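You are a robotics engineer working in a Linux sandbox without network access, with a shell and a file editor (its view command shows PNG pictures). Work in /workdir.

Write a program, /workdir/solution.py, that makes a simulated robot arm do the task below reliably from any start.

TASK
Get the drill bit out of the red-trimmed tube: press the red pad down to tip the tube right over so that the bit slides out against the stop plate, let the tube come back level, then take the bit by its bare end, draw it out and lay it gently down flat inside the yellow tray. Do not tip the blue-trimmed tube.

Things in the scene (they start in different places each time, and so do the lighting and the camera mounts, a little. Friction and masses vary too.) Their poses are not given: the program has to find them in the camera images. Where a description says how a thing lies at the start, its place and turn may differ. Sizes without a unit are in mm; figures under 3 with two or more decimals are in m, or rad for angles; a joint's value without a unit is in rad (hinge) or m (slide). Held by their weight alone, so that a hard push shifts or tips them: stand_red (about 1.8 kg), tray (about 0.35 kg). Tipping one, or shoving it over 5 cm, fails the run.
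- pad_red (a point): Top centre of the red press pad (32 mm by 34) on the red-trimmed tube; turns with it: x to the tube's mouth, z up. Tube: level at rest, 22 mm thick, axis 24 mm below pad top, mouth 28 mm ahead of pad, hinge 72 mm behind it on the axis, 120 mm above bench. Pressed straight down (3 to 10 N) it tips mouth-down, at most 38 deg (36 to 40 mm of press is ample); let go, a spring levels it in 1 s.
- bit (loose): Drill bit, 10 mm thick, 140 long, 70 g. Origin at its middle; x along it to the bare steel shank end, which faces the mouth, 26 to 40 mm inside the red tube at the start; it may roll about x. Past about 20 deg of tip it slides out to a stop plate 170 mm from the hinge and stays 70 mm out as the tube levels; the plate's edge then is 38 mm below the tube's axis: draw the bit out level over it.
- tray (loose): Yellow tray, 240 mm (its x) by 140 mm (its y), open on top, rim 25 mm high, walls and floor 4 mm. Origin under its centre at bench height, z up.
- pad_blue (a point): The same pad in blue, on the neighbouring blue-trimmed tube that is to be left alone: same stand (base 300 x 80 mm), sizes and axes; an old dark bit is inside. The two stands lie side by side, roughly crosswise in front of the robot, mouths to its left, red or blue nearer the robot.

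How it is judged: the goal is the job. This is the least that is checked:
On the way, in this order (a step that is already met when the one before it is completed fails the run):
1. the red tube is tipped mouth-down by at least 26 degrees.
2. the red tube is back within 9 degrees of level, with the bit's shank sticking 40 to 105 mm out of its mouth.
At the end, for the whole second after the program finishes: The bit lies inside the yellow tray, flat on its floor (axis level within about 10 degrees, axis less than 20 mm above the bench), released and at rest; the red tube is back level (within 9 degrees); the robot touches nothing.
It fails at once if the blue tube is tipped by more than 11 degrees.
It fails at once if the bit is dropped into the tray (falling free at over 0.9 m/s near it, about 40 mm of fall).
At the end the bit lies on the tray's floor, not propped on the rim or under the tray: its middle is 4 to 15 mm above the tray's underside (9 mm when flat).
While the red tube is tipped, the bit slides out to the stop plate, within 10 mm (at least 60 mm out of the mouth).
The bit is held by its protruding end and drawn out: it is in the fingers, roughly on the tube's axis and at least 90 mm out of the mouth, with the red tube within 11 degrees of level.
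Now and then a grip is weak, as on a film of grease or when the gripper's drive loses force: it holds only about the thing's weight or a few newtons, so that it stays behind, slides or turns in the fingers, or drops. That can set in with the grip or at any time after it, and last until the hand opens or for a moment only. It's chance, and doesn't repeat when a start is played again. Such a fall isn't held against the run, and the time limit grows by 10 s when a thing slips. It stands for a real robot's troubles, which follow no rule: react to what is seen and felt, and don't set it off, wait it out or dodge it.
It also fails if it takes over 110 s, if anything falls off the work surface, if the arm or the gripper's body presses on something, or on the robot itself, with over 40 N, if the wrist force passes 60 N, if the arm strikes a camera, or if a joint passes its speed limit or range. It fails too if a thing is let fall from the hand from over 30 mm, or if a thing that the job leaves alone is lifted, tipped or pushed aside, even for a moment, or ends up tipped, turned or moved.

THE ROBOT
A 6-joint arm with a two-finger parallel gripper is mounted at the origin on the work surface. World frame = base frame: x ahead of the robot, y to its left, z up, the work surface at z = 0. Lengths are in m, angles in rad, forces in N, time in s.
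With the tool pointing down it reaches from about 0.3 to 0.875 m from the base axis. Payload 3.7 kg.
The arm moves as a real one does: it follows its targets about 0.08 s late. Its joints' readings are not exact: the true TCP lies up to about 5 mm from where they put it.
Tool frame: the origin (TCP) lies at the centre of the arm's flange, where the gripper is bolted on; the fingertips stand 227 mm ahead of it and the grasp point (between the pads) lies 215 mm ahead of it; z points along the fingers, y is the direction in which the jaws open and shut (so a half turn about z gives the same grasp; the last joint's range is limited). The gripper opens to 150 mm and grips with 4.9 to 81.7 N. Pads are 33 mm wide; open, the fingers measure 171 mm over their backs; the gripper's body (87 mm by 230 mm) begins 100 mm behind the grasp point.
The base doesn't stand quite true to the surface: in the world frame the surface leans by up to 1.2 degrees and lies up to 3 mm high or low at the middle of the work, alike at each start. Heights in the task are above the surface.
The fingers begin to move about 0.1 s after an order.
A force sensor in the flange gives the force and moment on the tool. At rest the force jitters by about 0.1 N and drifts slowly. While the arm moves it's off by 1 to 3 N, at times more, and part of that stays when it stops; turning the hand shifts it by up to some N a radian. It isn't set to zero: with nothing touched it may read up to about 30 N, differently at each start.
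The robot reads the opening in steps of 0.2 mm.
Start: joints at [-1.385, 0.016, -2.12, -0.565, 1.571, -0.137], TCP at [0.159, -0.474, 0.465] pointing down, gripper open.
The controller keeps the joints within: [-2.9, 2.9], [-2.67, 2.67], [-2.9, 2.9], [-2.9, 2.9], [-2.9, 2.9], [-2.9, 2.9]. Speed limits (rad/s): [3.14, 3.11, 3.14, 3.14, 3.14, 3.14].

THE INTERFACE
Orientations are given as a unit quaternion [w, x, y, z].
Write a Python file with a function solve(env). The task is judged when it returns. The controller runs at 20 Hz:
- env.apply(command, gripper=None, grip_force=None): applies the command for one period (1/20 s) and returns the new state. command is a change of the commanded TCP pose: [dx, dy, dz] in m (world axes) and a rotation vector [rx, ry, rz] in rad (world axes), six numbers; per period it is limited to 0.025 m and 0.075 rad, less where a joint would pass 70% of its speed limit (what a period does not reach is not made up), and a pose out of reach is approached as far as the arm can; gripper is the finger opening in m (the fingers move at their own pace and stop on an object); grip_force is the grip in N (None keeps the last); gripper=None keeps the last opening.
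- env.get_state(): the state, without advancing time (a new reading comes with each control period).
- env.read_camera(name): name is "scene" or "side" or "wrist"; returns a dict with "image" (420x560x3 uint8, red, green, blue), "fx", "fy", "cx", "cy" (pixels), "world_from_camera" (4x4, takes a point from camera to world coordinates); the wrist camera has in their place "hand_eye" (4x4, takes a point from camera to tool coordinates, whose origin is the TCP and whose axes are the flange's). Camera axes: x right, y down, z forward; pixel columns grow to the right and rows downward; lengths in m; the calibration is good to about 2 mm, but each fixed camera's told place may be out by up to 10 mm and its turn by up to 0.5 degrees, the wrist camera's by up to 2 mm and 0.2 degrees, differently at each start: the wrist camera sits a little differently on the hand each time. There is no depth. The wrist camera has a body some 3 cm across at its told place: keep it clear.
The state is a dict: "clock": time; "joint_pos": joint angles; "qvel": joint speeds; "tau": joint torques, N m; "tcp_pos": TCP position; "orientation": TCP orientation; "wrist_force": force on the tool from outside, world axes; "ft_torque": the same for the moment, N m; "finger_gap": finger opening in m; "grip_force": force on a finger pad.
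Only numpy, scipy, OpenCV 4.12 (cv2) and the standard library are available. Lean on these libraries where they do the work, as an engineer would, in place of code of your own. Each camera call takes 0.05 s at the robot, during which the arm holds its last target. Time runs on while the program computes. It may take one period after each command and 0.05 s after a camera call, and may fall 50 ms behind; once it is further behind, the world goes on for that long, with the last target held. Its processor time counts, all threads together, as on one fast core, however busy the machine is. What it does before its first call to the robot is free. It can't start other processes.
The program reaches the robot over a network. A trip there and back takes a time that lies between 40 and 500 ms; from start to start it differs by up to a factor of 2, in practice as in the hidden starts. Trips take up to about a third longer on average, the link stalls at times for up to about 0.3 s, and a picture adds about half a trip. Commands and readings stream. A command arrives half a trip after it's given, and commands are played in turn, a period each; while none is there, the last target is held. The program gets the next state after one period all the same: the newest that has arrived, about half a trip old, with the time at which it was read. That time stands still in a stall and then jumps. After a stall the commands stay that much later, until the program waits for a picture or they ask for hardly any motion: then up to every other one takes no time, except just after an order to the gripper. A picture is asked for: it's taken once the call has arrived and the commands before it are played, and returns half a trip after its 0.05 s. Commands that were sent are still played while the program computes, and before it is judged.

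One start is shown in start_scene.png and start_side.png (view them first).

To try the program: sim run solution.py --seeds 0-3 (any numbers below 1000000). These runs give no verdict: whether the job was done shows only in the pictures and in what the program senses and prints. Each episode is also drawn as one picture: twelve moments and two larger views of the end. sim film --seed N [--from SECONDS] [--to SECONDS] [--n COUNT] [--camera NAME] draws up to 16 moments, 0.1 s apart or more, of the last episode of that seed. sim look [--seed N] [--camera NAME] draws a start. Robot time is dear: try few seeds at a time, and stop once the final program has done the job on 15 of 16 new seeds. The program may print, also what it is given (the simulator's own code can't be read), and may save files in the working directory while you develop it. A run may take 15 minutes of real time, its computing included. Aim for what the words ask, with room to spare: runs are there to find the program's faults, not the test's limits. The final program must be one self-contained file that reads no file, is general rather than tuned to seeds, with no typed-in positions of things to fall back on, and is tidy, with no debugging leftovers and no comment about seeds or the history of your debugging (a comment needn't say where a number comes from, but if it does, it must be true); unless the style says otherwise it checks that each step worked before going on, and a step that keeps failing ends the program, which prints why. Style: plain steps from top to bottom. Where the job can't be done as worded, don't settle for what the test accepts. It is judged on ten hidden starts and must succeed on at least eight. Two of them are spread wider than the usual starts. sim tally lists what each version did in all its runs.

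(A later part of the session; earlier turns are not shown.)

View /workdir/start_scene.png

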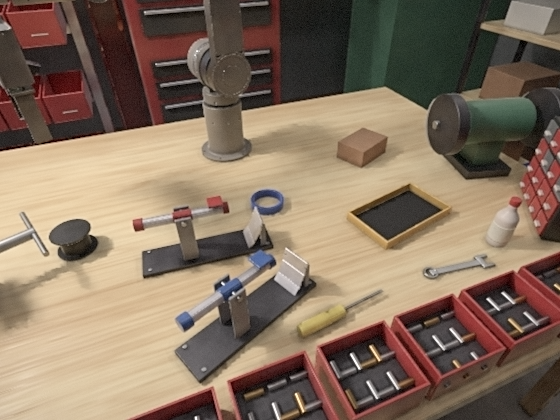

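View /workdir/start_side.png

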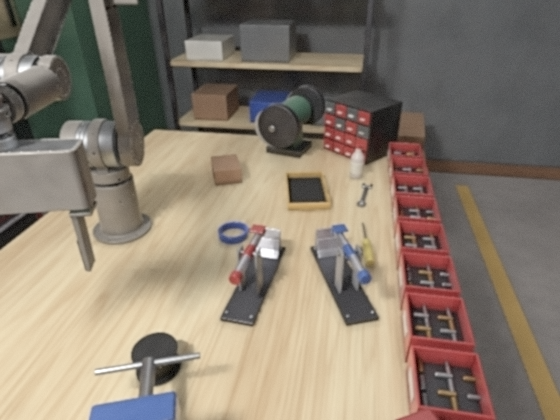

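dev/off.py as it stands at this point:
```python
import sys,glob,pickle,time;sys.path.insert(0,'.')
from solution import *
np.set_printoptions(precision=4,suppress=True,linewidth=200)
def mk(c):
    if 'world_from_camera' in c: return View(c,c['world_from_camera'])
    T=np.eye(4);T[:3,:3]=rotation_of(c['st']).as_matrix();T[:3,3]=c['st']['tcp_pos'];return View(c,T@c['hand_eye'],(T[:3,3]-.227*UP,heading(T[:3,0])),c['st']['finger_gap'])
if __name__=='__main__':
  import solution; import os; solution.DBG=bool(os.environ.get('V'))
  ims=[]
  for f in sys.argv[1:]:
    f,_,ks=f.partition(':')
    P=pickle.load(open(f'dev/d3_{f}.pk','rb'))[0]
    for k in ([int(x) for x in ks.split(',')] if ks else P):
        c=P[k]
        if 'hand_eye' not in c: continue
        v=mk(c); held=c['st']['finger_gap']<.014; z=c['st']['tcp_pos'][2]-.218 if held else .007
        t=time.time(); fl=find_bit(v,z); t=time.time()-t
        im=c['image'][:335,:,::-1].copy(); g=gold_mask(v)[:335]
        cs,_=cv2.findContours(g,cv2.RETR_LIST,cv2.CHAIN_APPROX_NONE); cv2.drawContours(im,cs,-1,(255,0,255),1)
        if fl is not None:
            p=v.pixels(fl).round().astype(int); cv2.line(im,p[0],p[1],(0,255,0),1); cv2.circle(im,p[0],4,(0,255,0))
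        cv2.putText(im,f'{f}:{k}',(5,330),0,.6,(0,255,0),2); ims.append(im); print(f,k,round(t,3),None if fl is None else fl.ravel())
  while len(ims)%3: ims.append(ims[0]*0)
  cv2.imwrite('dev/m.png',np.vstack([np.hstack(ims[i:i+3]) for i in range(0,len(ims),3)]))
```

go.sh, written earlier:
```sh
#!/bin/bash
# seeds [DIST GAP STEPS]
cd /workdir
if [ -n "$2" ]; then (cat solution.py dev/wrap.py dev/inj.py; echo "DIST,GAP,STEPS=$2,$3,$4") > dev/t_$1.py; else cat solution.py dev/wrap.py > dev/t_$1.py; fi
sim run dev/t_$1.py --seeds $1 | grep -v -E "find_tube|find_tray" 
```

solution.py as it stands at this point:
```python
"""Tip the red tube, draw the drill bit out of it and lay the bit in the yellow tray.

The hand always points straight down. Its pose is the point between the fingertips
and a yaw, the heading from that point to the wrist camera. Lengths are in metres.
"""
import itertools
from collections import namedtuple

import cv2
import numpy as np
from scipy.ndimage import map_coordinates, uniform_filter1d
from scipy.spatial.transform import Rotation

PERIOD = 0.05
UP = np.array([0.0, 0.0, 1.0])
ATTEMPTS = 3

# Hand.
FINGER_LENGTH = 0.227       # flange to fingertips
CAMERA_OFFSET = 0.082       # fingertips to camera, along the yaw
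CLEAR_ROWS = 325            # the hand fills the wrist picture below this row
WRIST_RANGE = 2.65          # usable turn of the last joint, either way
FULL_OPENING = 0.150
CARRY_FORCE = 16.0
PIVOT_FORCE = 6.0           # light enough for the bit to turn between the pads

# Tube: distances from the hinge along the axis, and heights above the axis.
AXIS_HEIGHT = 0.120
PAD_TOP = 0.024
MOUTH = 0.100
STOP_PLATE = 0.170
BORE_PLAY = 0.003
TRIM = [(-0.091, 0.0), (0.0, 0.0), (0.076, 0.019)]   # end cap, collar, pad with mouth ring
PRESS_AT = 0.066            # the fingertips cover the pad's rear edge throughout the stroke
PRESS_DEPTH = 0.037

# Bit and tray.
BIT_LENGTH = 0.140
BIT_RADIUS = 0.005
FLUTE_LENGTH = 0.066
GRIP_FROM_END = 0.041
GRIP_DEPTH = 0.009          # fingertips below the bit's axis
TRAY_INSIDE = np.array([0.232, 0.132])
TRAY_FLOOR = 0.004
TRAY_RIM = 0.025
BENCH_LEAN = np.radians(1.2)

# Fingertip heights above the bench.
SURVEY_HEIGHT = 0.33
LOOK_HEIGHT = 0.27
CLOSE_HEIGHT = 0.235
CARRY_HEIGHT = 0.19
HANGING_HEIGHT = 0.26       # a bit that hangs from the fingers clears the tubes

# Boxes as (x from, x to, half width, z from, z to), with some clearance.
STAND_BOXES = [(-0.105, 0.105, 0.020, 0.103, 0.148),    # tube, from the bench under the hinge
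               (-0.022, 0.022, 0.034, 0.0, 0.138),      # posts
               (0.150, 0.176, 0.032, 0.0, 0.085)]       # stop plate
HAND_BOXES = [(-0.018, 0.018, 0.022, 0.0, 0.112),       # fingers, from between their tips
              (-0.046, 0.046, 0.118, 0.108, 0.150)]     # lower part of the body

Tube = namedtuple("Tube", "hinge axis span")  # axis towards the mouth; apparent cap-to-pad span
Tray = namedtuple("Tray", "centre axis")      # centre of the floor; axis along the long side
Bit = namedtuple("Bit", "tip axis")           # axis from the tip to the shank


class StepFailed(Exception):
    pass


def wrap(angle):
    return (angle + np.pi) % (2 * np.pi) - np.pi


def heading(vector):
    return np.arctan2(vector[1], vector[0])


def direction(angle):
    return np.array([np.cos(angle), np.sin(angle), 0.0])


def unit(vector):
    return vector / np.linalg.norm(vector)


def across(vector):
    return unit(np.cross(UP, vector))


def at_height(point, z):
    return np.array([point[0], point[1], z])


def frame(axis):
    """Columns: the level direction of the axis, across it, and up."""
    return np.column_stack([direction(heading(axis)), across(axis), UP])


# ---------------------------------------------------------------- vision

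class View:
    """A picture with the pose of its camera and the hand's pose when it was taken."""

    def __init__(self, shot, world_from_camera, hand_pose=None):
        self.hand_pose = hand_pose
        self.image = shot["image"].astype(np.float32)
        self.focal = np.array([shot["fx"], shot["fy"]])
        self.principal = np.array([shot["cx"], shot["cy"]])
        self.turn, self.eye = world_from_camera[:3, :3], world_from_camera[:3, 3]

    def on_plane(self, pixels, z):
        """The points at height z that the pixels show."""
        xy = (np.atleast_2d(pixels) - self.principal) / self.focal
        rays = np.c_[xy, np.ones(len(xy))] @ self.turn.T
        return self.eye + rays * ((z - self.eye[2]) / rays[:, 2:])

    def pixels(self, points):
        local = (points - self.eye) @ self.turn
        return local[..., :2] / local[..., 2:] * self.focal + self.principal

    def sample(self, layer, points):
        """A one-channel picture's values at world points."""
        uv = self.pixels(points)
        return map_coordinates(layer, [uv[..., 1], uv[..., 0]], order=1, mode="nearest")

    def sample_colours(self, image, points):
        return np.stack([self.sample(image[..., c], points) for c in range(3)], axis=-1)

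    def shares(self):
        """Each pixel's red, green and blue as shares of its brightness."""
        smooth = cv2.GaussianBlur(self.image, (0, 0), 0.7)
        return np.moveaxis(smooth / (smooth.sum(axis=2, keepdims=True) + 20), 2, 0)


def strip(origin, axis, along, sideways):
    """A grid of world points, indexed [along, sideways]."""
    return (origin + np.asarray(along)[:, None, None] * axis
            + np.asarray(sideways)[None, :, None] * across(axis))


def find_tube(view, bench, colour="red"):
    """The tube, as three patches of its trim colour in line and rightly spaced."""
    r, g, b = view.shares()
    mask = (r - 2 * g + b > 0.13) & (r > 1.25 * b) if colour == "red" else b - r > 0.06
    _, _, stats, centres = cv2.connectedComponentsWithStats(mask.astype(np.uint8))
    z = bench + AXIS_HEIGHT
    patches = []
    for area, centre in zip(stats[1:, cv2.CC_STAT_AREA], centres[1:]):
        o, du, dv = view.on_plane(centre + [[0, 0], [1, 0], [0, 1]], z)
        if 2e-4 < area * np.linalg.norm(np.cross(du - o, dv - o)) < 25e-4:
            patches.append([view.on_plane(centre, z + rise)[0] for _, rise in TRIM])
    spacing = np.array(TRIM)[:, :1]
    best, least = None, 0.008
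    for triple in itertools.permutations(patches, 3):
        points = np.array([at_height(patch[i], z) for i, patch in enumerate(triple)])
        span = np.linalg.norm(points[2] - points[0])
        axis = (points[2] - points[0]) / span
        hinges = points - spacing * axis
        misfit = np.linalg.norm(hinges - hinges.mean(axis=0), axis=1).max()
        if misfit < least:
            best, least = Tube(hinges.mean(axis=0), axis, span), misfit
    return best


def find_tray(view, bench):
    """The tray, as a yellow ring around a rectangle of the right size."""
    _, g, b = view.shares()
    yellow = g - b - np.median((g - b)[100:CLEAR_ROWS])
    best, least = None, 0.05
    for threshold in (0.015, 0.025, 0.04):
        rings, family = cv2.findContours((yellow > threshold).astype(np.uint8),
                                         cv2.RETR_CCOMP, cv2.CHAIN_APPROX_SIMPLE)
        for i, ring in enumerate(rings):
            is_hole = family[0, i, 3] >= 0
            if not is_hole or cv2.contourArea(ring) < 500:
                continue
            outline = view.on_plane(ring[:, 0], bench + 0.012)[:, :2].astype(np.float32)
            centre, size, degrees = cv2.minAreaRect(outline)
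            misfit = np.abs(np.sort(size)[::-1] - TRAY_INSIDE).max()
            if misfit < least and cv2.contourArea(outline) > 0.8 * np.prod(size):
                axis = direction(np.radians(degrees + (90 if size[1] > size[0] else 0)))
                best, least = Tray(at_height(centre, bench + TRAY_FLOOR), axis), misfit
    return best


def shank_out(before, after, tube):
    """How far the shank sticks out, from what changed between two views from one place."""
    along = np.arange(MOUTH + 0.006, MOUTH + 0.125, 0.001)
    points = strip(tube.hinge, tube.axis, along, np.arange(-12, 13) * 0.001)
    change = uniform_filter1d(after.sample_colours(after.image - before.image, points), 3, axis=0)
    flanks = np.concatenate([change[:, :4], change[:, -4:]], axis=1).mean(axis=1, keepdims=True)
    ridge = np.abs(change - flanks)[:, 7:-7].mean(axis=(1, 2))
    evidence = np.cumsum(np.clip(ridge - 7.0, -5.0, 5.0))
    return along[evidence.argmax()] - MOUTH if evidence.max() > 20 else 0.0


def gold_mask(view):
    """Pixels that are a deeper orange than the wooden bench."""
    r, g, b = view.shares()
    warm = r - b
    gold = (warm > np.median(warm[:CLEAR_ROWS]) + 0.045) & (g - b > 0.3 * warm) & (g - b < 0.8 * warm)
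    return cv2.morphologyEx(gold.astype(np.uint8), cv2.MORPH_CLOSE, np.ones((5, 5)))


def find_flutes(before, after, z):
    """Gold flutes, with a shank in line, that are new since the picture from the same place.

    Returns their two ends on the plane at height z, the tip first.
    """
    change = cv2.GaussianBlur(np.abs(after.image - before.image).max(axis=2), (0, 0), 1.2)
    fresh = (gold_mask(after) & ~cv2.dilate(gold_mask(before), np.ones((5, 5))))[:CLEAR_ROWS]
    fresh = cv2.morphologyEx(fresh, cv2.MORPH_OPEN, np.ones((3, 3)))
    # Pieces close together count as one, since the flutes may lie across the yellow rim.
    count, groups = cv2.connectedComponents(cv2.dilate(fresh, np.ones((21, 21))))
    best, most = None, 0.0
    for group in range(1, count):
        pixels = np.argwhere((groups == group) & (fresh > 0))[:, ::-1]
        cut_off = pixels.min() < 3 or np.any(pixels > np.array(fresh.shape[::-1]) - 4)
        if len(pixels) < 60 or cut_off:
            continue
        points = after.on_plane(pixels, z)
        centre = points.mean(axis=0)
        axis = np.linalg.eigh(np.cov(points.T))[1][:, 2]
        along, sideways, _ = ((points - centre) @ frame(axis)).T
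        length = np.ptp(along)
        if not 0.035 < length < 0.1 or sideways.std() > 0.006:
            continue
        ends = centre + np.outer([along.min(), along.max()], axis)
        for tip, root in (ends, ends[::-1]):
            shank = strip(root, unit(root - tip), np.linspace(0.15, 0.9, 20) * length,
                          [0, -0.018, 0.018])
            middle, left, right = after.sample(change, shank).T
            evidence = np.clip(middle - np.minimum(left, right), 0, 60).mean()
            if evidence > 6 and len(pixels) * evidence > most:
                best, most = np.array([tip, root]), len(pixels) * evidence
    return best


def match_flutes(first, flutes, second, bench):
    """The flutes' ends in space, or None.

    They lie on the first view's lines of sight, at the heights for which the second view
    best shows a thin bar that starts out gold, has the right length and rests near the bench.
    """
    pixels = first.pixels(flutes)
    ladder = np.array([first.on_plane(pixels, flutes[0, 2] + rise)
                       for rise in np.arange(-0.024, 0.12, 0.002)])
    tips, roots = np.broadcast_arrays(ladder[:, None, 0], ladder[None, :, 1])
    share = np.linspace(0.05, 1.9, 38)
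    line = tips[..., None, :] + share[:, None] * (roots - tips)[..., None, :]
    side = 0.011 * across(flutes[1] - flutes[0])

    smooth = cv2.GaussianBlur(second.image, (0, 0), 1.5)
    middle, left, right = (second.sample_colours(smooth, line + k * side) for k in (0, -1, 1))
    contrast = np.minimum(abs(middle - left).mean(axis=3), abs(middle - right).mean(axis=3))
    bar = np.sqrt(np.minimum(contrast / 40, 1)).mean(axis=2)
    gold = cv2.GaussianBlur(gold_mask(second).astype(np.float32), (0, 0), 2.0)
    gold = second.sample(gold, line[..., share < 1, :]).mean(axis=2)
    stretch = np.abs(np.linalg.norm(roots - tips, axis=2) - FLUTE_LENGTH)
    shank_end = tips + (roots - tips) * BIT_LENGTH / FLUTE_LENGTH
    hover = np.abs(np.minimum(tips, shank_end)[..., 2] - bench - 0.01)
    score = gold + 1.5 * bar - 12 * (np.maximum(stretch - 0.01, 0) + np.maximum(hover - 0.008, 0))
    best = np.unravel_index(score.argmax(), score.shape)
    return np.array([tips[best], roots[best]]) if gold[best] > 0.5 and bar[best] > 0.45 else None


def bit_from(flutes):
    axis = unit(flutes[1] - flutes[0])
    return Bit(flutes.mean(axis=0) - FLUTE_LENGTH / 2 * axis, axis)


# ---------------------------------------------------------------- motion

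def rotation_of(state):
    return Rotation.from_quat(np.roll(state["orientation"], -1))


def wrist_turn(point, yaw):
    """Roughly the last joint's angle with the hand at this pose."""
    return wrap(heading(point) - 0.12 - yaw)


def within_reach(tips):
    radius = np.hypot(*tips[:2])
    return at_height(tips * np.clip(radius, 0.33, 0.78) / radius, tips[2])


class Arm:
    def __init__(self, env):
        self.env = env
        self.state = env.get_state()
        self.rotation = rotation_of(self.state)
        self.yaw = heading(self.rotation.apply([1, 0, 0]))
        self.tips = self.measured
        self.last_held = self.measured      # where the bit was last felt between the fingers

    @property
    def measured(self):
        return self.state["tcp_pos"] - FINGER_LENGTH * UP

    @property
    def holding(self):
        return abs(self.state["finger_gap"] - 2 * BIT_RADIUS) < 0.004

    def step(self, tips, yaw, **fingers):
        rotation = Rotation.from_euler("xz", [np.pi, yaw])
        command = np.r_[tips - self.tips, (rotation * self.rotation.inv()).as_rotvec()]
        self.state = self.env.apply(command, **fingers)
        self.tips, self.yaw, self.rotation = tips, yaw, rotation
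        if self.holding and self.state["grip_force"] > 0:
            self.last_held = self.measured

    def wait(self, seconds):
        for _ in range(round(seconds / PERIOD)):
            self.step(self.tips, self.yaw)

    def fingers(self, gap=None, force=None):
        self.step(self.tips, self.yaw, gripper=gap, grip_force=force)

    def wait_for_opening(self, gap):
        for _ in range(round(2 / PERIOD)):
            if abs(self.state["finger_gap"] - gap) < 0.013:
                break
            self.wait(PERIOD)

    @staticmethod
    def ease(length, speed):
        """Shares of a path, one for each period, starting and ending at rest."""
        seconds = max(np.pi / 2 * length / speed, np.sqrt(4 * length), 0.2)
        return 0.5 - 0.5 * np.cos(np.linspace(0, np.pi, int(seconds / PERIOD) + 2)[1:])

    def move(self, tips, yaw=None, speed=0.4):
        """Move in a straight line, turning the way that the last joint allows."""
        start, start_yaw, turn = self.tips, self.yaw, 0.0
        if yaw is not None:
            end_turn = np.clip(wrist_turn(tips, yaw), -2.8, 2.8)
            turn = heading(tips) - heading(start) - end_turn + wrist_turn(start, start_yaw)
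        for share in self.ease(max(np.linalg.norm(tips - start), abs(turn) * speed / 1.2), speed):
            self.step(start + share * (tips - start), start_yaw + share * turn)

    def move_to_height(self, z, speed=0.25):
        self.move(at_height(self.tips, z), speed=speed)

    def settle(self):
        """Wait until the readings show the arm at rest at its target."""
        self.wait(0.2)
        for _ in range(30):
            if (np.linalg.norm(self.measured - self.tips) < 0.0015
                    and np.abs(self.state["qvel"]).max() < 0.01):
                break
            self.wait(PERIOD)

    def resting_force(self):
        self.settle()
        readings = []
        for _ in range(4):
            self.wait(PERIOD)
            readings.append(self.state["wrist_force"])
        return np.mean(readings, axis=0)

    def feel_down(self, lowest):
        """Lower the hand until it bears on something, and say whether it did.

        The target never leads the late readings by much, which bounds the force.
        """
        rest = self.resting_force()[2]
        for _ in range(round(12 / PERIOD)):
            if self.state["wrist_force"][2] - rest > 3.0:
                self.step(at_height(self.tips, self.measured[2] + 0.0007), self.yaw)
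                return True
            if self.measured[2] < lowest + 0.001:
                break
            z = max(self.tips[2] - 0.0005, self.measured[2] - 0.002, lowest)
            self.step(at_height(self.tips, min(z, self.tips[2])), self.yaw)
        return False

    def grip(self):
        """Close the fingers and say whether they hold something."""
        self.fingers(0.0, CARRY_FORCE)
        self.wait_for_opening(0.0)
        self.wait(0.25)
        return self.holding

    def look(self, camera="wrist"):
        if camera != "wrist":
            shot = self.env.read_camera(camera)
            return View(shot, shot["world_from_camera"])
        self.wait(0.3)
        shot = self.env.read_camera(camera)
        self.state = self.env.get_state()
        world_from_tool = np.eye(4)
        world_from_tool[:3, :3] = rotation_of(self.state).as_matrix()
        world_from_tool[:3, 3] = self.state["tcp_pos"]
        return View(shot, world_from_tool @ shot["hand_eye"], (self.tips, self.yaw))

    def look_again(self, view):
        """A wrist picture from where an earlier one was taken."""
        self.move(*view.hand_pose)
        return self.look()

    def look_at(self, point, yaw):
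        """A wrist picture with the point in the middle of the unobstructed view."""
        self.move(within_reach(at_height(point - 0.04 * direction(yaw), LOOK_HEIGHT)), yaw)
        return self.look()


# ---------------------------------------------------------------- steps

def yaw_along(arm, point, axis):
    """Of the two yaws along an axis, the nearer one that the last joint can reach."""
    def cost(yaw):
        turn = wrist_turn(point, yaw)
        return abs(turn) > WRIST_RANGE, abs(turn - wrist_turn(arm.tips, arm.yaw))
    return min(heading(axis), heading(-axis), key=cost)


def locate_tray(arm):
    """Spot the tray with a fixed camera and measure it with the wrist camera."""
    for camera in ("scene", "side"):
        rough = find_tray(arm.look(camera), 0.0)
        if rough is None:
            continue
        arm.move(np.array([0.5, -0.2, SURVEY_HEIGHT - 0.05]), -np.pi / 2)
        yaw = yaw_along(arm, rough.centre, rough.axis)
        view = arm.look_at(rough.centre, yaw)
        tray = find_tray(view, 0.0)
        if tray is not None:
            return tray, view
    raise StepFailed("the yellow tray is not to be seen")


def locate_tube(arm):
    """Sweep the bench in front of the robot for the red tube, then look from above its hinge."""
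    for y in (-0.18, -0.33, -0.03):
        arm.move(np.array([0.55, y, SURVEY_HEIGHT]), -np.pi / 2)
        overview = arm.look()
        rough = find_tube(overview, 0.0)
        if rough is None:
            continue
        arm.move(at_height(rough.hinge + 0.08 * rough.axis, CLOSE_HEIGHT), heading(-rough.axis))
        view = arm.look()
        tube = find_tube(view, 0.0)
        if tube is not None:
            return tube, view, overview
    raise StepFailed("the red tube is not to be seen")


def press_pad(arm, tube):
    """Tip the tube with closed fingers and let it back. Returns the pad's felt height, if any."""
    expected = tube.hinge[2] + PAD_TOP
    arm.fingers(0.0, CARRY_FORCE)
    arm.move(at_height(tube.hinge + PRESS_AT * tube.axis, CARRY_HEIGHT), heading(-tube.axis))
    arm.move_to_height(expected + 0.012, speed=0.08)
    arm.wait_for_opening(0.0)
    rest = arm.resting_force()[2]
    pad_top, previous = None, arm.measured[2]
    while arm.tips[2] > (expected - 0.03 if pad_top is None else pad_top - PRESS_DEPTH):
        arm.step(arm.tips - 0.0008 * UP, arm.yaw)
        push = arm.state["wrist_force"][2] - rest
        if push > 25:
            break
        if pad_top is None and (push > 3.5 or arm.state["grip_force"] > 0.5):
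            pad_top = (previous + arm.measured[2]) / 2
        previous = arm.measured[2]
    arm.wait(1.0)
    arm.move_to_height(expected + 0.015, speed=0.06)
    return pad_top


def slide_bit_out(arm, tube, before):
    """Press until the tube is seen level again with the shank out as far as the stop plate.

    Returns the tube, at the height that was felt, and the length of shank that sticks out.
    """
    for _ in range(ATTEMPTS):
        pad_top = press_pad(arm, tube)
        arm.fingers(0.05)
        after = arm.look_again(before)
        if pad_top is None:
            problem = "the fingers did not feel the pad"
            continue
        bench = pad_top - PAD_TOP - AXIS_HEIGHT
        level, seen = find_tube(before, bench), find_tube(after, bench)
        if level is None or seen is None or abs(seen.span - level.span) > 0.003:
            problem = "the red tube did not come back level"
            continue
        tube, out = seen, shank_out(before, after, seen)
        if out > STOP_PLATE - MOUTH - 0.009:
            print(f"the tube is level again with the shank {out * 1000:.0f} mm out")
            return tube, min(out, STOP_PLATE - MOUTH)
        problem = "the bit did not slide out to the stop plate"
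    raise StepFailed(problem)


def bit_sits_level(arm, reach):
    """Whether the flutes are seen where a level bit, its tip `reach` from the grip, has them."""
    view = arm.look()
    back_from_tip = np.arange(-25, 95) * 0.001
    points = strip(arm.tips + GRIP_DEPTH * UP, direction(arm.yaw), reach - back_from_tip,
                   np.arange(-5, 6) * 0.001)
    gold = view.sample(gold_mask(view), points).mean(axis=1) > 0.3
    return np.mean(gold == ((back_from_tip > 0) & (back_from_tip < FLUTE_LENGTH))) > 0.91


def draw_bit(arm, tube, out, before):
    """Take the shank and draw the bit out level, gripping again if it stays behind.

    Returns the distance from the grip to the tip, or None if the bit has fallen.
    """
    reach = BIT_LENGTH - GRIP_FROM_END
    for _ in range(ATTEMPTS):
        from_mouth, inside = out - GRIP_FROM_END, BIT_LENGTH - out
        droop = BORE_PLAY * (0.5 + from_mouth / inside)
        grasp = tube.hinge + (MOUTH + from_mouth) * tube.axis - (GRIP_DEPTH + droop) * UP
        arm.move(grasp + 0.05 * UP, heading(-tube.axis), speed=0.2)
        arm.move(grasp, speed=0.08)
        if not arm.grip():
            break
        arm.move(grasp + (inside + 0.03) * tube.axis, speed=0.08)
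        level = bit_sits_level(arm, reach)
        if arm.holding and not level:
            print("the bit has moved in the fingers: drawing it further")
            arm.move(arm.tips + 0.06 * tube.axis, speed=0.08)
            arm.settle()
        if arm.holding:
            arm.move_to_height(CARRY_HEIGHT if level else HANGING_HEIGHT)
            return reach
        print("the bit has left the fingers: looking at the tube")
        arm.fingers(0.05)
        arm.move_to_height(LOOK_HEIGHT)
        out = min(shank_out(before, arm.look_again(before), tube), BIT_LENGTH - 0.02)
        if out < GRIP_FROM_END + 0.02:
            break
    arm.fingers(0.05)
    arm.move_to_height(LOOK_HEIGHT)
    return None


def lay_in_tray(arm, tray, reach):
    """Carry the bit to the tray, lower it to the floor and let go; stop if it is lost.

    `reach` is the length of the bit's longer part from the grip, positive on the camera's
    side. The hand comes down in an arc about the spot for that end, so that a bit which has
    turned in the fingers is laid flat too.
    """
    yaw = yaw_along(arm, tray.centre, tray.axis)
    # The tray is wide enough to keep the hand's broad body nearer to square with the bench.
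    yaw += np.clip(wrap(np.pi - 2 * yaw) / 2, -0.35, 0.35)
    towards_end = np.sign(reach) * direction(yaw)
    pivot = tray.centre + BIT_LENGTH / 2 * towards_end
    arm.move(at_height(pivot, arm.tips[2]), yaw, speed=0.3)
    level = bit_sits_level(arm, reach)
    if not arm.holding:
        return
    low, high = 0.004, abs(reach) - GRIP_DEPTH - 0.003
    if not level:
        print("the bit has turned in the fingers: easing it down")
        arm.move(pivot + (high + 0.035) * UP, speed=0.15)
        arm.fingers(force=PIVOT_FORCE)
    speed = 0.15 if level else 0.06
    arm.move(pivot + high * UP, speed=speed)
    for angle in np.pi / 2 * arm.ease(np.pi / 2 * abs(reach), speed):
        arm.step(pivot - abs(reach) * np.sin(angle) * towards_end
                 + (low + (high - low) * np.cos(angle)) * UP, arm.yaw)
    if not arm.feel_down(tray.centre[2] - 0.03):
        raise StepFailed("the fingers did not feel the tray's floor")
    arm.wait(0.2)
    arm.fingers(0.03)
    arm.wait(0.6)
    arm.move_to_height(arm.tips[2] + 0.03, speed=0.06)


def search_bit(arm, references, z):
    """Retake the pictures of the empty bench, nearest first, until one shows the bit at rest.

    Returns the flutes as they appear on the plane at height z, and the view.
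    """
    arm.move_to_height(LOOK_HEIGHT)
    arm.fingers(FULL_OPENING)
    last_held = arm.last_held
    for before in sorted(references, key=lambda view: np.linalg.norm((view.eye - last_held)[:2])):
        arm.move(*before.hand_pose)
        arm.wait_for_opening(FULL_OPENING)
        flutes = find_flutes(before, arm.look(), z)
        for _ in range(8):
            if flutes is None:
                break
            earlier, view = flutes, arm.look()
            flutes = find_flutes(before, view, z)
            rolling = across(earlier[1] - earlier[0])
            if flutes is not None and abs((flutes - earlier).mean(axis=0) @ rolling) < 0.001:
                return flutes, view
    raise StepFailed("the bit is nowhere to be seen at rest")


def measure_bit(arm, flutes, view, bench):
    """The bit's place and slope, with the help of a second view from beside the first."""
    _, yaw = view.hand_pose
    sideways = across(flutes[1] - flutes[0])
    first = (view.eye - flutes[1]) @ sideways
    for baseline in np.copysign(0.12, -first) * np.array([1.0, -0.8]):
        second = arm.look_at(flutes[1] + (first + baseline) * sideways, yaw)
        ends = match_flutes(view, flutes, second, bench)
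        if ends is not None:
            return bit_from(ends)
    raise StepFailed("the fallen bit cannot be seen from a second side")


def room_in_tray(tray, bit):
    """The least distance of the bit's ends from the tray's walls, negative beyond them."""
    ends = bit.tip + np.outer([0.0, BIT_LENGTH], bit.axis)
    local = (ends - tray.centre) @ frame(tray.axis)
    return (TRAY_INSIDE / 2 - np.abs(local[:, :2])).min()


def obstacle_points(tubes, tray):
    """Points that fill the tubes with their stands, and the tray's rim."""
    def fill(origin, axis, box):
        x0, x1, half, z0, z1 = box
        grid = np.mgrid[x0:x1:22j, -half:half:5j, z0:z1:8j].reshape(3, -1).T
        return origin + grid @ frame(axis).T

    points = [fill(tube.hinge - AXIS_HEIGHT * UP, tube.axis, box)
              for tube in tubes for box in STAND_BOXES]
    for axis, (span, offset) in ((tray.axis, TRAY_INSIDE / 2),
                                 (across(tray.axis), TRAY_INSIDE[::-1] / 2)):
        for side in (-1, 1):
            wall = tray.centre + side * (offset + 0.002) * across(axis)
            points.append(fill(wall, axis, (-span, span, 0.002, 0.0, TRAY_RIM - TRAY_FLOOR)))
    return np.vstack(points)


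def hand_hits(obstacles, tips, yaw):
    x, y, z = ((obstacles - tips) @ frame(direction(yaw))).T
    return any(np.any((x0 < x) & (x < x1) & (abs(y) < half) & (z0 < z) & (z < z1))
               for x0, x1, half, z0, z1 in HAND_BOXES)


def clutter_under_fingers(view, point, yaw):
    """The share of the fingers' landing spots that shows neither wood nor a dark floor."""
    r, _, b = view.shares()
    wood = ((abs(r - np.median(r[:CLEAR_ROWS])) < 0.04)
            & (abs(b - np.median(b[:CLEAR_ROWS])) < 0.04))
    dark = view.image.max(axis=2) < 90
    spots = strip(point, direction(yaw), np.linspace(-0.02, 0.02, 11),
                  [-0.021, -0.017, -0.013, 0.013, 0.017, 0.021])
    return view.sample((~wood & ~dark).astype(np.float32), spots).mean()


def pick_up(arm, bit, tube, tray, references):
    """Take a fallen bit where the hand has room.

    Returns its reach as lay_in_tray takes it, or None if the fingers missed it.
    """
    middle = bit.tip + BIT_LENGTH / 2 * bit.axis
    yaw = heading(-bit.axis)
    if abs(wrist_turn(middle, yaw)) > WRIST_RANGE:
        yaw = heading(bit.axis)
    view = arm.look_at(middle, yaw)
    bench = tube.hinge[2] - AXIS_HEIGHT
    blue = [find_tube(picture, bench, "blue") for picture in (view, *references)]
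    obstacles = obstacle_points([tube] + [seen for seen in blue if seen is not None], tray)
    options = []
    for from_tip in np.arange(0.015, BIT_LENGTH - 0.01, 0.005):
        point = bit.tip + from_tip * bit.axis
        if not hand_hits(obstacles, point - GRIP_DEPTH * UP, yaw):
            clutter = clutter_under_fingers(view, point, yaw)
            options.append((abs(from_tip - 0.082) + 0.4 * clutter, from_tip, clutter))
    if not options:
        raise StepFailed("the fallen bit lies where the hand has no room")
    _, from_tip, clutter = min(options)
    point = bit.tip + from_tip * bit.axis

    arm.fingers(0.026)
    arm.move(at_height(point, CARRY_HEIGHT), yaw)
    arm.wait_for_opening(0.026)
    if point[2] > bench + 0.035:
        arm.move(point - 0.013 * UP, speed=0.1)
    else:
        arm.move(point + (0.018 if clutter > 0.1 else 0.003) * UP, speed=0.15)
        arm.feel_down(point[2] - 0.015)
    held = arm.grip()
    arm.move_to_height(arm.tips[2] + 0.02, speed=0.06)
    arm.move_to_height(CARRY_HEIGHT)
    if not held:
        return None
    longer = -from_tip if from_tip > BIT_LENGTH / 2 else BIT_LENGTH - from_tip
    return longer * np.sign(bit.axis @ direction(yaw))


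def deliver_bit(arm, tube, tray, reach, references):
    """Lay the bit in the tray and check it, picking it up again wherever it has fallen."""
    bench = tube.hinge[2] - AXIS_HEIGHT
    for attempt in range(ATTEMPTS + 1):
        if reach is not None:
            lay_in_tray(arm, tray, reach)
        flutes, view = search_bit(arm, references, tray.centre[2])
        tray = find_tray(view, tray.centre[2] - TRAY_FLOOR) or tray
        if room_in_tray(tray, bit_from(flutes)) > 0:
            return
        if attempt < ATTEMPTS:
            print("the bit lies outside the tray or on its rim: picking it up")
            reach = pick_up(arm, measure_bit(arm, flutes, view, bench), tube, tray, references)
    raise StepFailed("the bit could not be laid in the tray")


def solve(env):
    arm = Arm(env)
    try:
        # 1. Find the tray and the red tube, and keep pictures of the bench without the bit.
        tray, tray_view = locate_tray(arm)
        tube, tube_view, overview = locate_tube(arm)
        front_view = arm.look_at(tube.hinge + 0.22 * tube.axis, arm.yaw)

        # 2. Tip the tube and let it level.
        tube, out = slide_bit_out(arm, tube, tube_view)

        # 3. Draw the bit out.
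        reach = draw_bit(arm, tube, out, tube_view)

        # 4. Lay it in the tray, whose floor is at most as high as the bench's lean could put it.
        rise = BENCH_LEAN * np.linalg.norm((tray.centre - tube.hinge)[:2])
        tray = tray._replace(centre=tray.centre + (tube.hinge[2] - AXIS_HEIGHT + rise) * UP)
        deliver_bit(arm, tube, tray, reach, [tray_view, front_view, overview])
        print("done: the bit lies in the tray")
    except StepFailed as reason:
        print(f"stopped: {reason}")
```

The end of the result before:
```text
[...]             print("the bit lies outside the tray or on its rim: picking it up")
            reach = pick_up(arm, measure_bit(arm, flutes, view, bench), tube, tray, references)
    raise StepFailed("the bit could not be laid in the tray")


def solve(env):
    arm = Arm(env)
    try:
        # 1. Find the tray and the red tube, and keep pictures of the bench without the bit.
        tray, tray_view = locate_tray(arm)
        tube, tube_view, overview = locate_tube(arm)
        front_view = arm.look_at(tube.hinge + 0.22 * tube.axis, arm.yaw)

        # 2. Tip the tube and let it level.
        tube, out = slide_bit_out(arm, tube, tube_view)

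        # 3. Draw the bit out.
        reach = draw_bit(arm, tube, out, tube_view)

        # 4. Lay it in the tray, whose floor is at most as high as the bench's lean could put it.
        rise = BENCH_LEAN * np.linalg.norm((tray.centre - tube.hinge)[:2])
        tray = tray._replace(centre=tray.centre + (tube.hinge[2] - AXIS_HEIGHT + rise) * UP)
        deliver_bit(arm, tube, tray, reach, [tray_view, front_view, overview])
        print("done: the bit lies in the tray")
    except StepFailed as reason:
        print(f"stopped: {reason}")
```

```bash
cd /workdir; python3 - <<'E'
s=open('solution.py').read()
def rep(a,b):
    global s
    assert a in s,a
    s=s.replace(a,b)
rep('CAMERA_OFFSET = 0.082       # fingertips to camera, along the yaw\n','')
rep('''    _, _, stats, centres = cv2.connectedComponentsWithStats(mask.astype(np.uint8))
''','''    mask = cv2.morphologyEx(mask.astype(np.uint8), cv2.MORPH_CLOSE, np.ones((5, 5)))
    _, _, stats, centres = cv2.connectedComponentsWithStats(mask)
''')
rep('''    gold = (warm > np.median(warm[:CLEAR_ROWS]) + 0.045) & (g - b > 0.3 * warm) & (g - b < 0.8 * warm)
''','''    wood = np.median(warm[:CLEAR_ROWS])
    gold = (warm > wood + 0.045) & (g - b > 0.3 * warm) & (g - b < 0.8 * warm)
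''')
a=s.index('def locate_tray'); b=s.index('        rough = find_tube(overview')
s=s[:a]+'''def survey(arm, x, y):
    """A wide wrist picture of the bench, with the camera to the robot's right of the fingers."""
    arm.move(np.array([x, y, SURVEY_HEIGHT]), -np.pi / 2)
    return arm.look()


def locate_tray(arm):
    """Spot the tray from afar, then measure it from above. Returns it and the picture."""
    def wide_views():
        yield arm.look("scene")
        yield arm.look("side")
        for y in (0.15, 0.35):
            yield survey(arm, 0.55, y)

    for wide_view in wide_views():
        rough = find_tray(wide_view, 0.0)
        if rough is None:
            continue
        if arm.tips[1] < 0:     # go round the robot's base, not over it
            arm.move(np.array([0.5, -0.2, LOOK_HEIGHT]), -np.pi / 2)
        view = arm.look_at(rough.centre, yaw_along(arm, rough.centre, rough.axis))
        tray = find_tray(view, 0.0)
        if tray is not None:
            return tray, view
    raise StepFailed("the yellow tray is not to be seen")


def locate_tube(arm):
    """Sweep the bench in front of the robot for the red tube, then look from above its hinge.

    Returns the tube, that picture and the wide one.
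    """
    for x, y in ((0.55, -0.18), (0.55, -0.33), (0.68, -0.18), (0.55, -0.03), (0.42, -0.2)):
        overview = survey(arm, x, y)
'''+s[b:]
rep('push > 3.5 or','push > 5 or')
a=s.index("        if not arm.grip():\n"); b=s.index("        arm.fingers(0.05)\n        arm.move_to_height(LOOK_HEIGHT)\n        out =")
s=s[:a]+'''        if arm.grip():
            arm.move(grasp + (inside + 0.03) * tube.axis, speed=0.08)
            level = bit_sits_level(arm, reach)
            if arm.holding and not level:
                print("the bit has moved in the fingers: drawing it further")
                arm.move(arm.tips + 0.06 * tube.axis, speed=0.08)
                arm.settle()
            if arm.holding:
                arm.move_to_height(CARRY_HEIGHT if level else HANGING_HEIGHT)
                return reach
        print("the bit is not in the fingers: looking at the tube")
'''+s[b:]
rep('''        if out < GRIP_FROM_END + 0.02:
            break
    arm.fingers(0.05)
    arm.move_to_height(LOOK_HEIGHT)
    return None''','''        if out < GRIP_FROM_END + 0.02:
            break
    return None''')
rep('''        arm.fingers(0.05)
        arm.move_to_height(LOOK_HEIGHT)
''','''        arm.fingers(0.05)
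        arm.wait(0.3)
        arm.move_to_height(CLOSE_HEIGHT)
''')
rep('''speed):
        arm.step(pivot -''','''speed):
        if not arm.holding:
            return
        arm.step(pivot -''')
rep('''        print("the bit has turned in the fingers: easing it down")''','''        print("the bit does not sit level in the fingers: easing it down")''')
open('solution.py','w').write(s)
E
cat > dev/a.py <<'E'
import sys;sys.path.insert(0,'dev')
from off import *
def mk(c):
    T=np.eye(4);T[:3,:3]=rotation_of(c['st']).as_matrix();T[:3,3]=c['st']['tcp_pos'];return View(c,T@c['hand_eye'])
for f in sorted(glob.glob('dev/d3_*')):
    P=pickle.load(open(f,'rb'))[0]
    k=4 if f[7:11] in('2628','3244') else 3
    v=mk(P[k]); t=find_tube(v,-.006); r,g,b=v.shares()
    pts=np.array([t.hinge+s*t.axis+z*UP for s,z in((-.091,.013),(0,.012),(.072,.024))])
    print(f,round(t.span,4),v.sample(r-2*g+b,pts).round(2),v.sample(r/b,pts).round(1), find_tube(mk(P[2]),0) is not None, any(find_tube(mk(P[j]),0,'blue') for j in(2,3)))
E
python3 dev/a.py; awk 'length>100' solution.py; sed -n '/def move(self/,/def grip/p' solution.py
```

```text
dev/d3_1248.pk 0.1656 [0.26 0.31 0.32] [2.2 2.5 2.6] True True
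dev/d3_1360.pk 0.1663 [0.27 0.28 0.31] [2.3 2.3 2.5] True True
dev/d3_1668.pk 0.1668 [0.24 0.3  0.29] [2.1 2.5 2.4] True True
dev/d3_1757.pk 0.1669 [0.25 0.28 0.31] [2.1 2.3 2.5] True True
dev/d3_2103.pk 0.1682 [0.23 0.28 0.31] [2.  2.3 2.5] True True
dev/d3_240.pk 0.1651 [0.25 0.31 0.35] [2.2 2.6 3. ] True True
dev/d3_2534.pk 0.1654 [0.23 0.25 0.29] [1.9 2.1 2.4] True True
dev/d3_2628.pk 0.1647 [0.2  0.29 0.34] [1.9 2.5 2.9] False True
dev/d3_2952.pk 0.1657 [0.22 0.27 0.29] [2.  2.3 2.4] True True
dev/d3_3244.pk 0.1653 [0.16 0.27 0.3 ] [1.7 2.3 2.5] False True
dev/d3_3426.pk 0.1655 [0.28 0.29 0.33] [2.3 2.5 2.8] True True
dev/d3_4044.pk 0.1662 [0.19 0.22 0.25] [1.9 2.  2.2] True True
dev/d3_4516.pk 0.1661 [0.27 0.29 0.32] [2.2 2.4 2.6] True False
dev/d3_471.pk 0.1666 [0.23 0.29 0.31] [2.1 2.4 2.6] True True
dev/d3_4808.pk 0.166 [0.21 0.27 0.28] [2.  2.4 2.5] True False
dev/d3_6763.pk 0.1653 [0.24 0.29 0.3 ] [2.1 2.5 2.5] True True
dev/d3_995.pk 0.1659 [0.23 0.28 0.26] [2.  2.3 2.2] True True
    def move(self, tips, yaw=None, speed=0.4):
        """Move in a straight line, turning the way that the last joint allows."""
        start, start_yaw, turn = self.tips, self.yaw, 0.0
        if yaw is not None:
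            end_turn = np.clip(wrist_turn(tips, yaw), -2.8, 2.8)
            turn = heading(tips) - heading(start) - end_turn + wrist_turn(start, start_yaw)
        for share in self.ease(max(np.linalg.norm(tips - start), abs(turn) * speed / 1.2), speed):
            self.step(start + share * (tips - start), start_yaw + share * turn)

    def move_to_height(self, z, speed=0.25):
        self.move(at_height(self.tips, z), speed=speed)

    def settle(self):
        """Wait until the readings show the arm at rest at its target."""
        self.wait(0.2)
        for _ in range(30):
            if (np.linalg.norm(self.measured - self.tips) < 0.0015
                    and np.abs(self.state["qvel"]).max() < 0.01):
                break
            self.wait(PERIOD)

    def resting_force(self):
        self.settle()
        readings = []
        for _ in range(4):
            self.wait(PERIOD)
            readings.append(self.state["wrist_force"])
        return np.mean(readings, axis=0)

    def feel_down(self, lowest):
        """Lower the hand until it bears on something, and say whether it did.

        The target never leads the late readings by much, which bounds the force.
        """
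        rest = self.resting_force()[2]
        for _ in range(round(12 / PERIOD)):
            if self.state["wrist_force"][2] - rest > 3.0:
                self.step(at_height(self.tips, self.measured[2] + 0.0007), self.yaw)
                return True
            if self.measured[2] < lowest + 0.001:
                break
            z = max(self.tips[2] - 0.0005, self.measured[2] - 0.002, lowest)
            self.step(at_height(self.tips, min(z, self.tips[2])), self.yaw)
        return False

    def grip(self):
```

```bash
cd /workdir; dev/go.sh 44 0.02 0.00988 50 && sim run solution.py --seeds 100-107
```

```text
seed 44: ran (55.28 s, 0.06 s of it while the program computed)
  peaks (forces smoothed over 0.04 s; joint_speed as a share of its limit): {'wrist_N': 8.77, 'joint_speed': 0.35}
  printed:
    tag 3246
      [23.8 pic5] shank_out 0.07100000000000006
    the tube is level again with the shank 71 mm out
      INJECT 28.2583
      [30.1 pic6] bit_sits_level False
    the bit has moved in the fingers: drawing it further
      [35.6 pic7] bit_sits_level False
    the bit does not sit level in the fingers: easing it down
      [52.4 pic8] find_flutes [[0.5101 0.2532 0.0095]  [0.5098 0.3118 0.0095]]
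      [53.6 pic9] find_flutes [[0.5102 0.253  0.0095]  [0.5097 0.3119 0.0095]]
      [53.6 pic9] room_in_tray 0.03544582216781107
    done: the bit lies in the tray
seed 44 drawn, picture: /workdir/pics/film_25_44.png
1 run
seed 100: ran (49.12 s)
  peaks (forces smoothed over 0.04 s; joint_speed as a share of its limit): {'wrist_N': 11.7, 'joint_speed': 0.36}
  printed:
    the tube is level again with the shank 72 mm out
    done: the bit lies in the tray
seed 101: ran (44.53 s)
  peaks (forces smoothed over 0.04 s; joint_speed as a share of its limit): {'wrist_N': 11.43, 'joint_speed': 0.36}
  printed:
    the tube is level again with the shank 70 mm out
    done: the bit lies in the tray
seed 102: ran (44.84 s)
  peaks (forces smoothed over 0.04 s; joint_speed as a share of its limit): {'wrist_N': 9.98, 'joint_speed': 0.36}
  printed:
    the tube is level again with the shank 68 mm out
    done: the bit lies in the tray
seed 103: ran (46.24 s)
  peaks (forces smoothed over 0.04 s; joint_speed as a share of its limit): {'wrist_N': 22.48, 'joint_speed': 0.37}
  printed:
    the tube is level again with the shank 71 mm out
    done: the bit lies in the tray
seed 104: ran (49.33 s)
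  peaks (forces smoothed over 0.04 s; joint_speed as a share of its limit): {'wrist_N': 8.95, 'joint_speed': 0.36}
  printed:
    the tube is level again with the shank 71 mm out
    done: the bit lies in the tray
seed 105: ran (48.73 s)
  peaks (forces smoothed over 0.04 s; joint_speed as a share of its limit): {'wrist_N': 11.61, 'joint_speed': 0.36}
  printed:
    the tube is level again with the shank 71 mm out
    done: the bit lies in the tray
seed 106: ran (46.15 s)
  peaks (forces smoothed over 0.04 s; joint_speed as a share of its limit): {'wrist_N': 9.23, 'joint_speed': 0.36}
  printed:
    the tube is level again with the shank 71 mm out
    done: the bit lies in the tray
seed 107: ran (44.63 s)
  peaks (forces smoothed over 0.04 s; joint_speed as a share of its limit): {'wrist_N': 15.61, 'joint_speed': 0.36}
  printed:
    the tube is level again with the shank 70 mm out
    done: the bit lies in the tray
seed 100 drawn, picture: /workdir/pics/film_33_100.png
seed 101 drawn, picture: /workdir/pics/film_33_101.png
seed 102 drawn, picture: /workdir/pics/film_33_102.png
seed 103 drawn, picture: /workdir/pics/film_33_103.png
seed 104 drawn, picture: /workdir/pics/film_33_104.png
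seed 105 drawn, picture: /workdir/pics/film_33_105.png
seed 106 drawn, picture: /workdir/pics/film_33_106.png
seed 107 drawn, picture: /workdir/pics/film_33_107.png
8 run
```

```bash
cd /workdir; sim run solution.py --seeds 108-115; sim film --seed 103 --from 13 --to 30 --n 16; python3 - <<'E'
import cv2,numpy as np,glob
ims=[]
for s in range(100,116):
    im=cv2.imread(glob.glob(f'pics/film_*_{s}.png')[0])[675:]
    t=np.hstack([im[0:330,150:450],im[100:430,780:1080]]); t=cv2.resize(t,None,fx=.75,fy=.75,interpolation=cv2.INTER_AREA); cv2.putText(t,str(s),(5,20),0,.6,(0,255,0),2); ims.append(t)
cv2.imwrite('dev/m.png',np.vstack([np.hstack(ims[i:i+4]) for i in range(0,16,4)]))
E
```

View /workdir/dev/m.png

```text
seed 108: ran (49.07 s)
  peaks (forces smoothed over 0.04 s; joint_speed as a share of its limit): {'wrist_N': 8.75, 'joint_speed': 0.41}
  printed:
    the tube is level again with the shank 69 mm out
    done: the bit lies in the tray
seed 109: ran (50.73 s)
  peaks (forces smoothed over 0.04 s; joint_speed as a share of its limit): {'wrist_N': 15.34, 'joint_speed': 0.36}
  printed:
    the tube is level again with the shank 70 mm out
    done: the bit lies in the tray
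seed 110: ran (43.87 s)
  peaks (forces smoothed over 0.04 s; joint_speed as a share of its limit): {'wrist_N': 10.82, 'joint_speed': 0.36}
  printed:
    the tube is level again with the shank 71 mm out
    done: the bit lies in the tray
seed 111: ran (50.96 s)
  peaks (forces smoothed over 0.04 s; joint_speed as a share of its limit): {'wrist_N': 9.34, 'joint_speed': 0.36}
  printed:
    the tube is level again with the shank 70 mm out
    done: the bit lies in the tray
seed 112: ran (45.28 s)
  peaks (forces smoothed over 0.04 s; joint_speed as a share of its limit): {'wrist_N': 10.36, 'joint_speed': 0.36}
  printed:
    the tube is level again with the shank 71 mm out
    done: the bit lies in the tray
seed 113: ran (50.49 s)
  peaks (forces smoothed over 0.04 s; joint_speed as a share of its limit): {'wrist_N': 10.48, 'joint_speed': 0.38}
  printed:
    the tube is level again with the shank 71 mm out
    done: the bit lies in the tray
seed 114: ran (53.78 s)
  peaks (forces smoothed over 0.04 s; joint_speed as a share of its limit): {'wrist_N': 12.89, 'joint_speed': 0.35}
  printed:
    the tube is level again with the shank 70 mm out
    done: the bit lies in the tray
seed 115: ran (46.2 s)
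  peaks (forces smoothed over 0.04 s; joint_speed as a share of its limit): {'wrist_N': 13.7, 'joint_speed': 0.36}
  printed:
    the tube is level again with the shank 68 mm out
    done: the bit lies in the tray
seed 108 drawn, picture: /workdir/pics/film_41_108.png
seed 109 drawn, picture: /workdir/pics/film_41_109.png
seed 110 drawn, picture: /workdir/pics/film_41_110.png
seed 111 drawn, picture: /workdir/pics/film_41_111.png
seed 112 drawn, picture: /workdir/pics/film_41_112.png
seed 113 drawn, picture: /workdir/pics/film_41_113.png
seed 114 drawn, picture: /workdir/pics/film_41_114.png
seed 115 drawn, picture: /workdir/pics/film_41_115.png
8 run
picture: /workdir/pics/part_5_103.png
```

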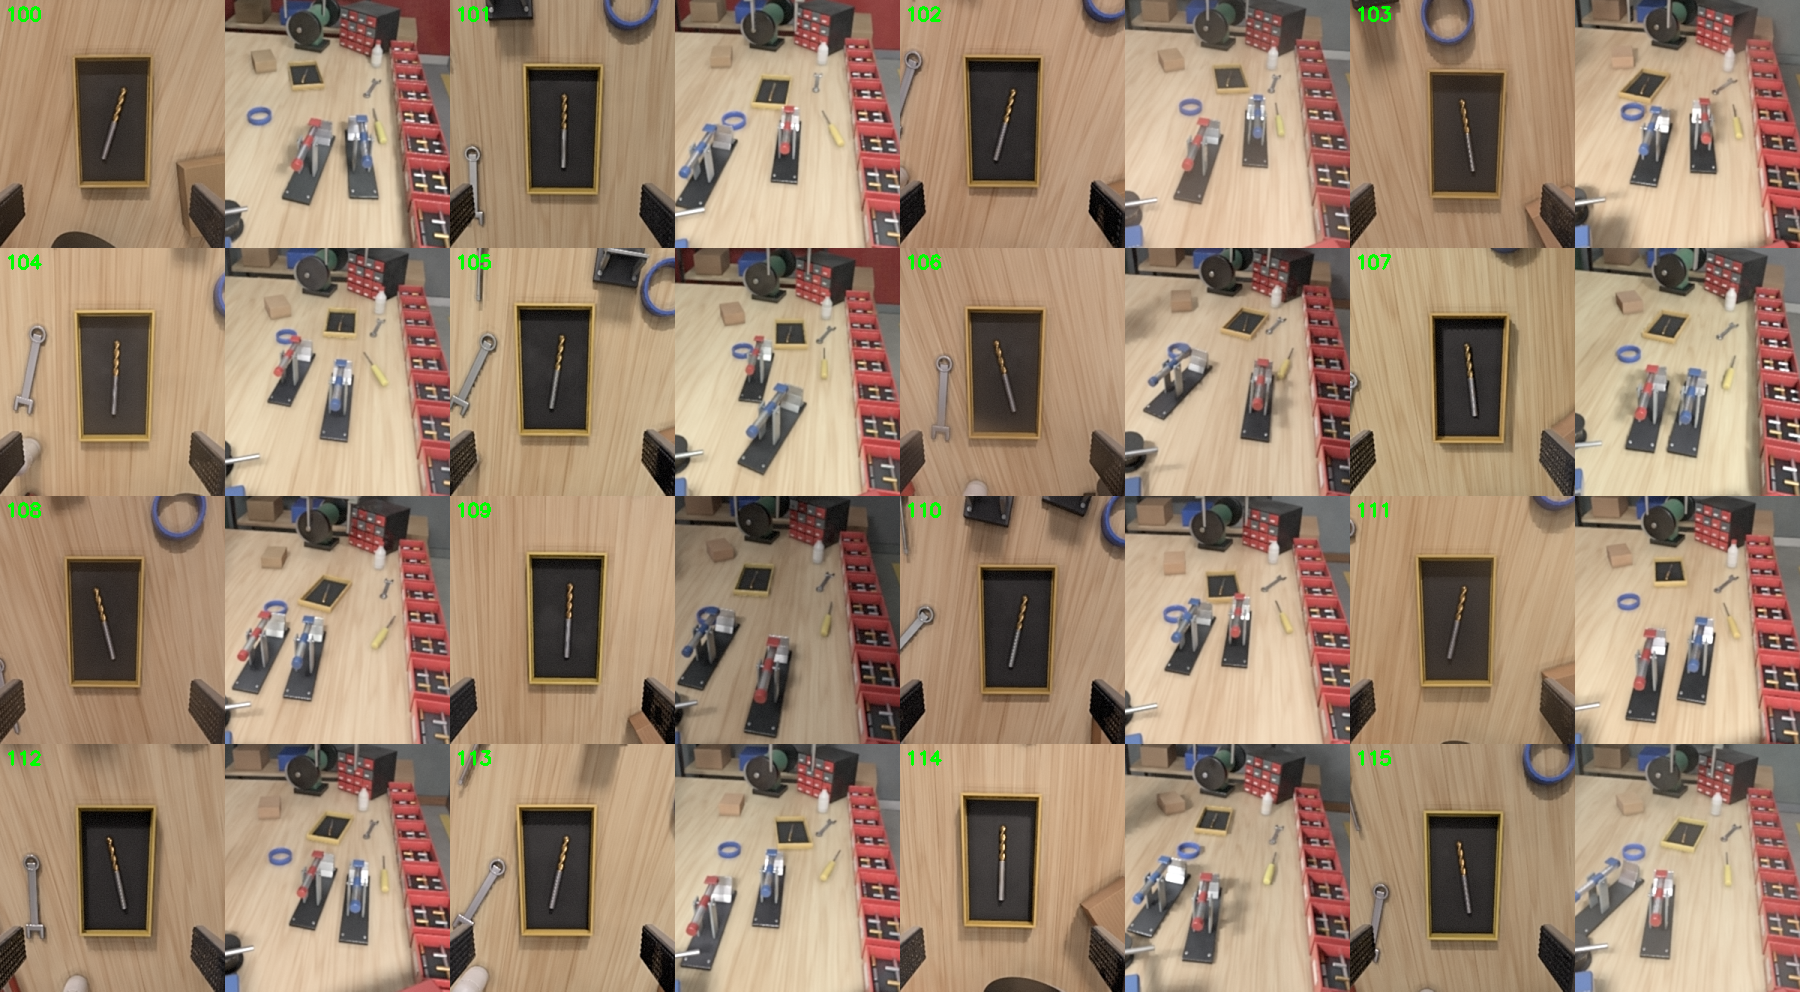

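View /workdir/pics/part_5_103.png

```bash
cd /workdir; sim tally | tail -40; grep -n -i -E "seed|debug|DBG|pickle|open\(" solution.py; wc -l solution.py
```

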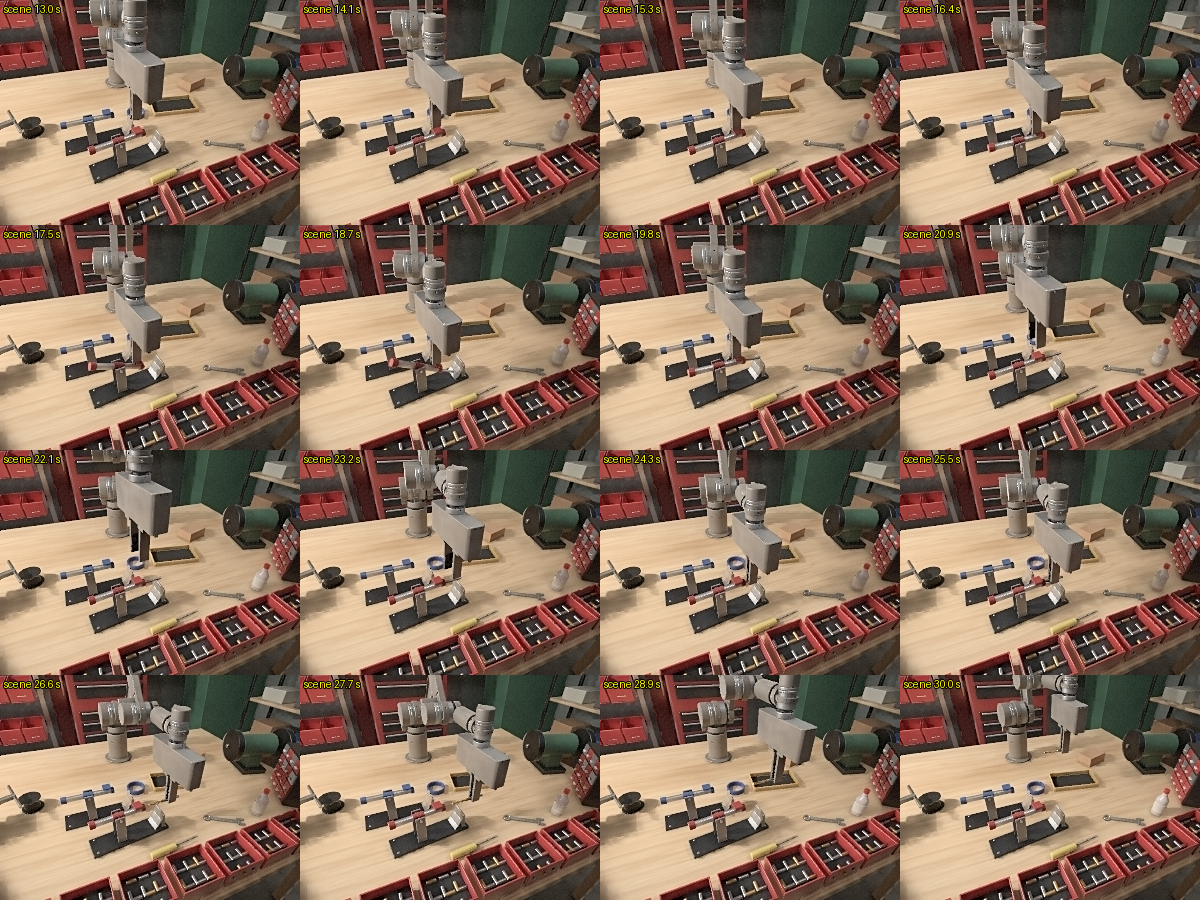

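```text
versions 1-4: 7 runs
version 5, dev/t_20.py: 1 runs, on seeds 20; peak wrist force 9 N, highest fall 18 mm, largest shift of a thing to be left alone 0 mm
version 6, dev/t_21.py: 1 runs, on seeds 21; peak wrist force 32 N, highest fall 129 mm, largest shift of a thing to be left alone 0 mm
version 7, dev/t_20.py: 1 runs, on seeds 20; peak wrist force 17 N, highest fall 20 mm, largest shift of a thing to be left alone 0 mm
version 8, dev/t_22.py: 1 runs, on seeds 22; peak wrist force 12 N, highest fall 16 mm, largest shift of a thing to be left alone 0 mm
version 9, dev/t_30-37.py: 8 runs, on seeds 30-37; peak wrist force 15 N, highest fall 3 mm, largest shift of a thing to be left alone 0 mm
version 10, dev/t_40.py: 1 runs, on seeds 40; peak wrist force 11 N, highest fall 2 mm, largest shift of a thing to be left alone 0 mm
version 11, dev/t_41.py: 1 runs, on seeds 41; peak wrist force 9 N, highest fall 48 mm, largest shift of a thing to be left alone 0 mm
version 12, dev/t_41.py: 1 runs, on seeds 41; peak wrist force 12 N, highest fall 70 mm, largest shift of a thing to be left alone 0 mm
version 13, dev/t_42.py: 1 runs, on seeds 42; peak wrist force 18 N, highest fall 3 mm, largest shift of a thing to be left alone 0 mm
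version 14, dev/t_43.py: 1 runs, on seeds 43; peak wrist force 27 N, highest fall 171 mm, largest shift of a thing to be left alone 0 mm
version 15, dev/t_44.py: 1 runs, on seeds 44; peak wrist force 9 N, highest fall 2 mm, largest shift of a thing to be left alone 0 mm
version 16, solution.py as it stands: 16 runs, on seeds 100-115; peak wrist force 22 N, highest fall 3 mm, largest shift of a thing to be left alone 0 mm
743 solution.py
```

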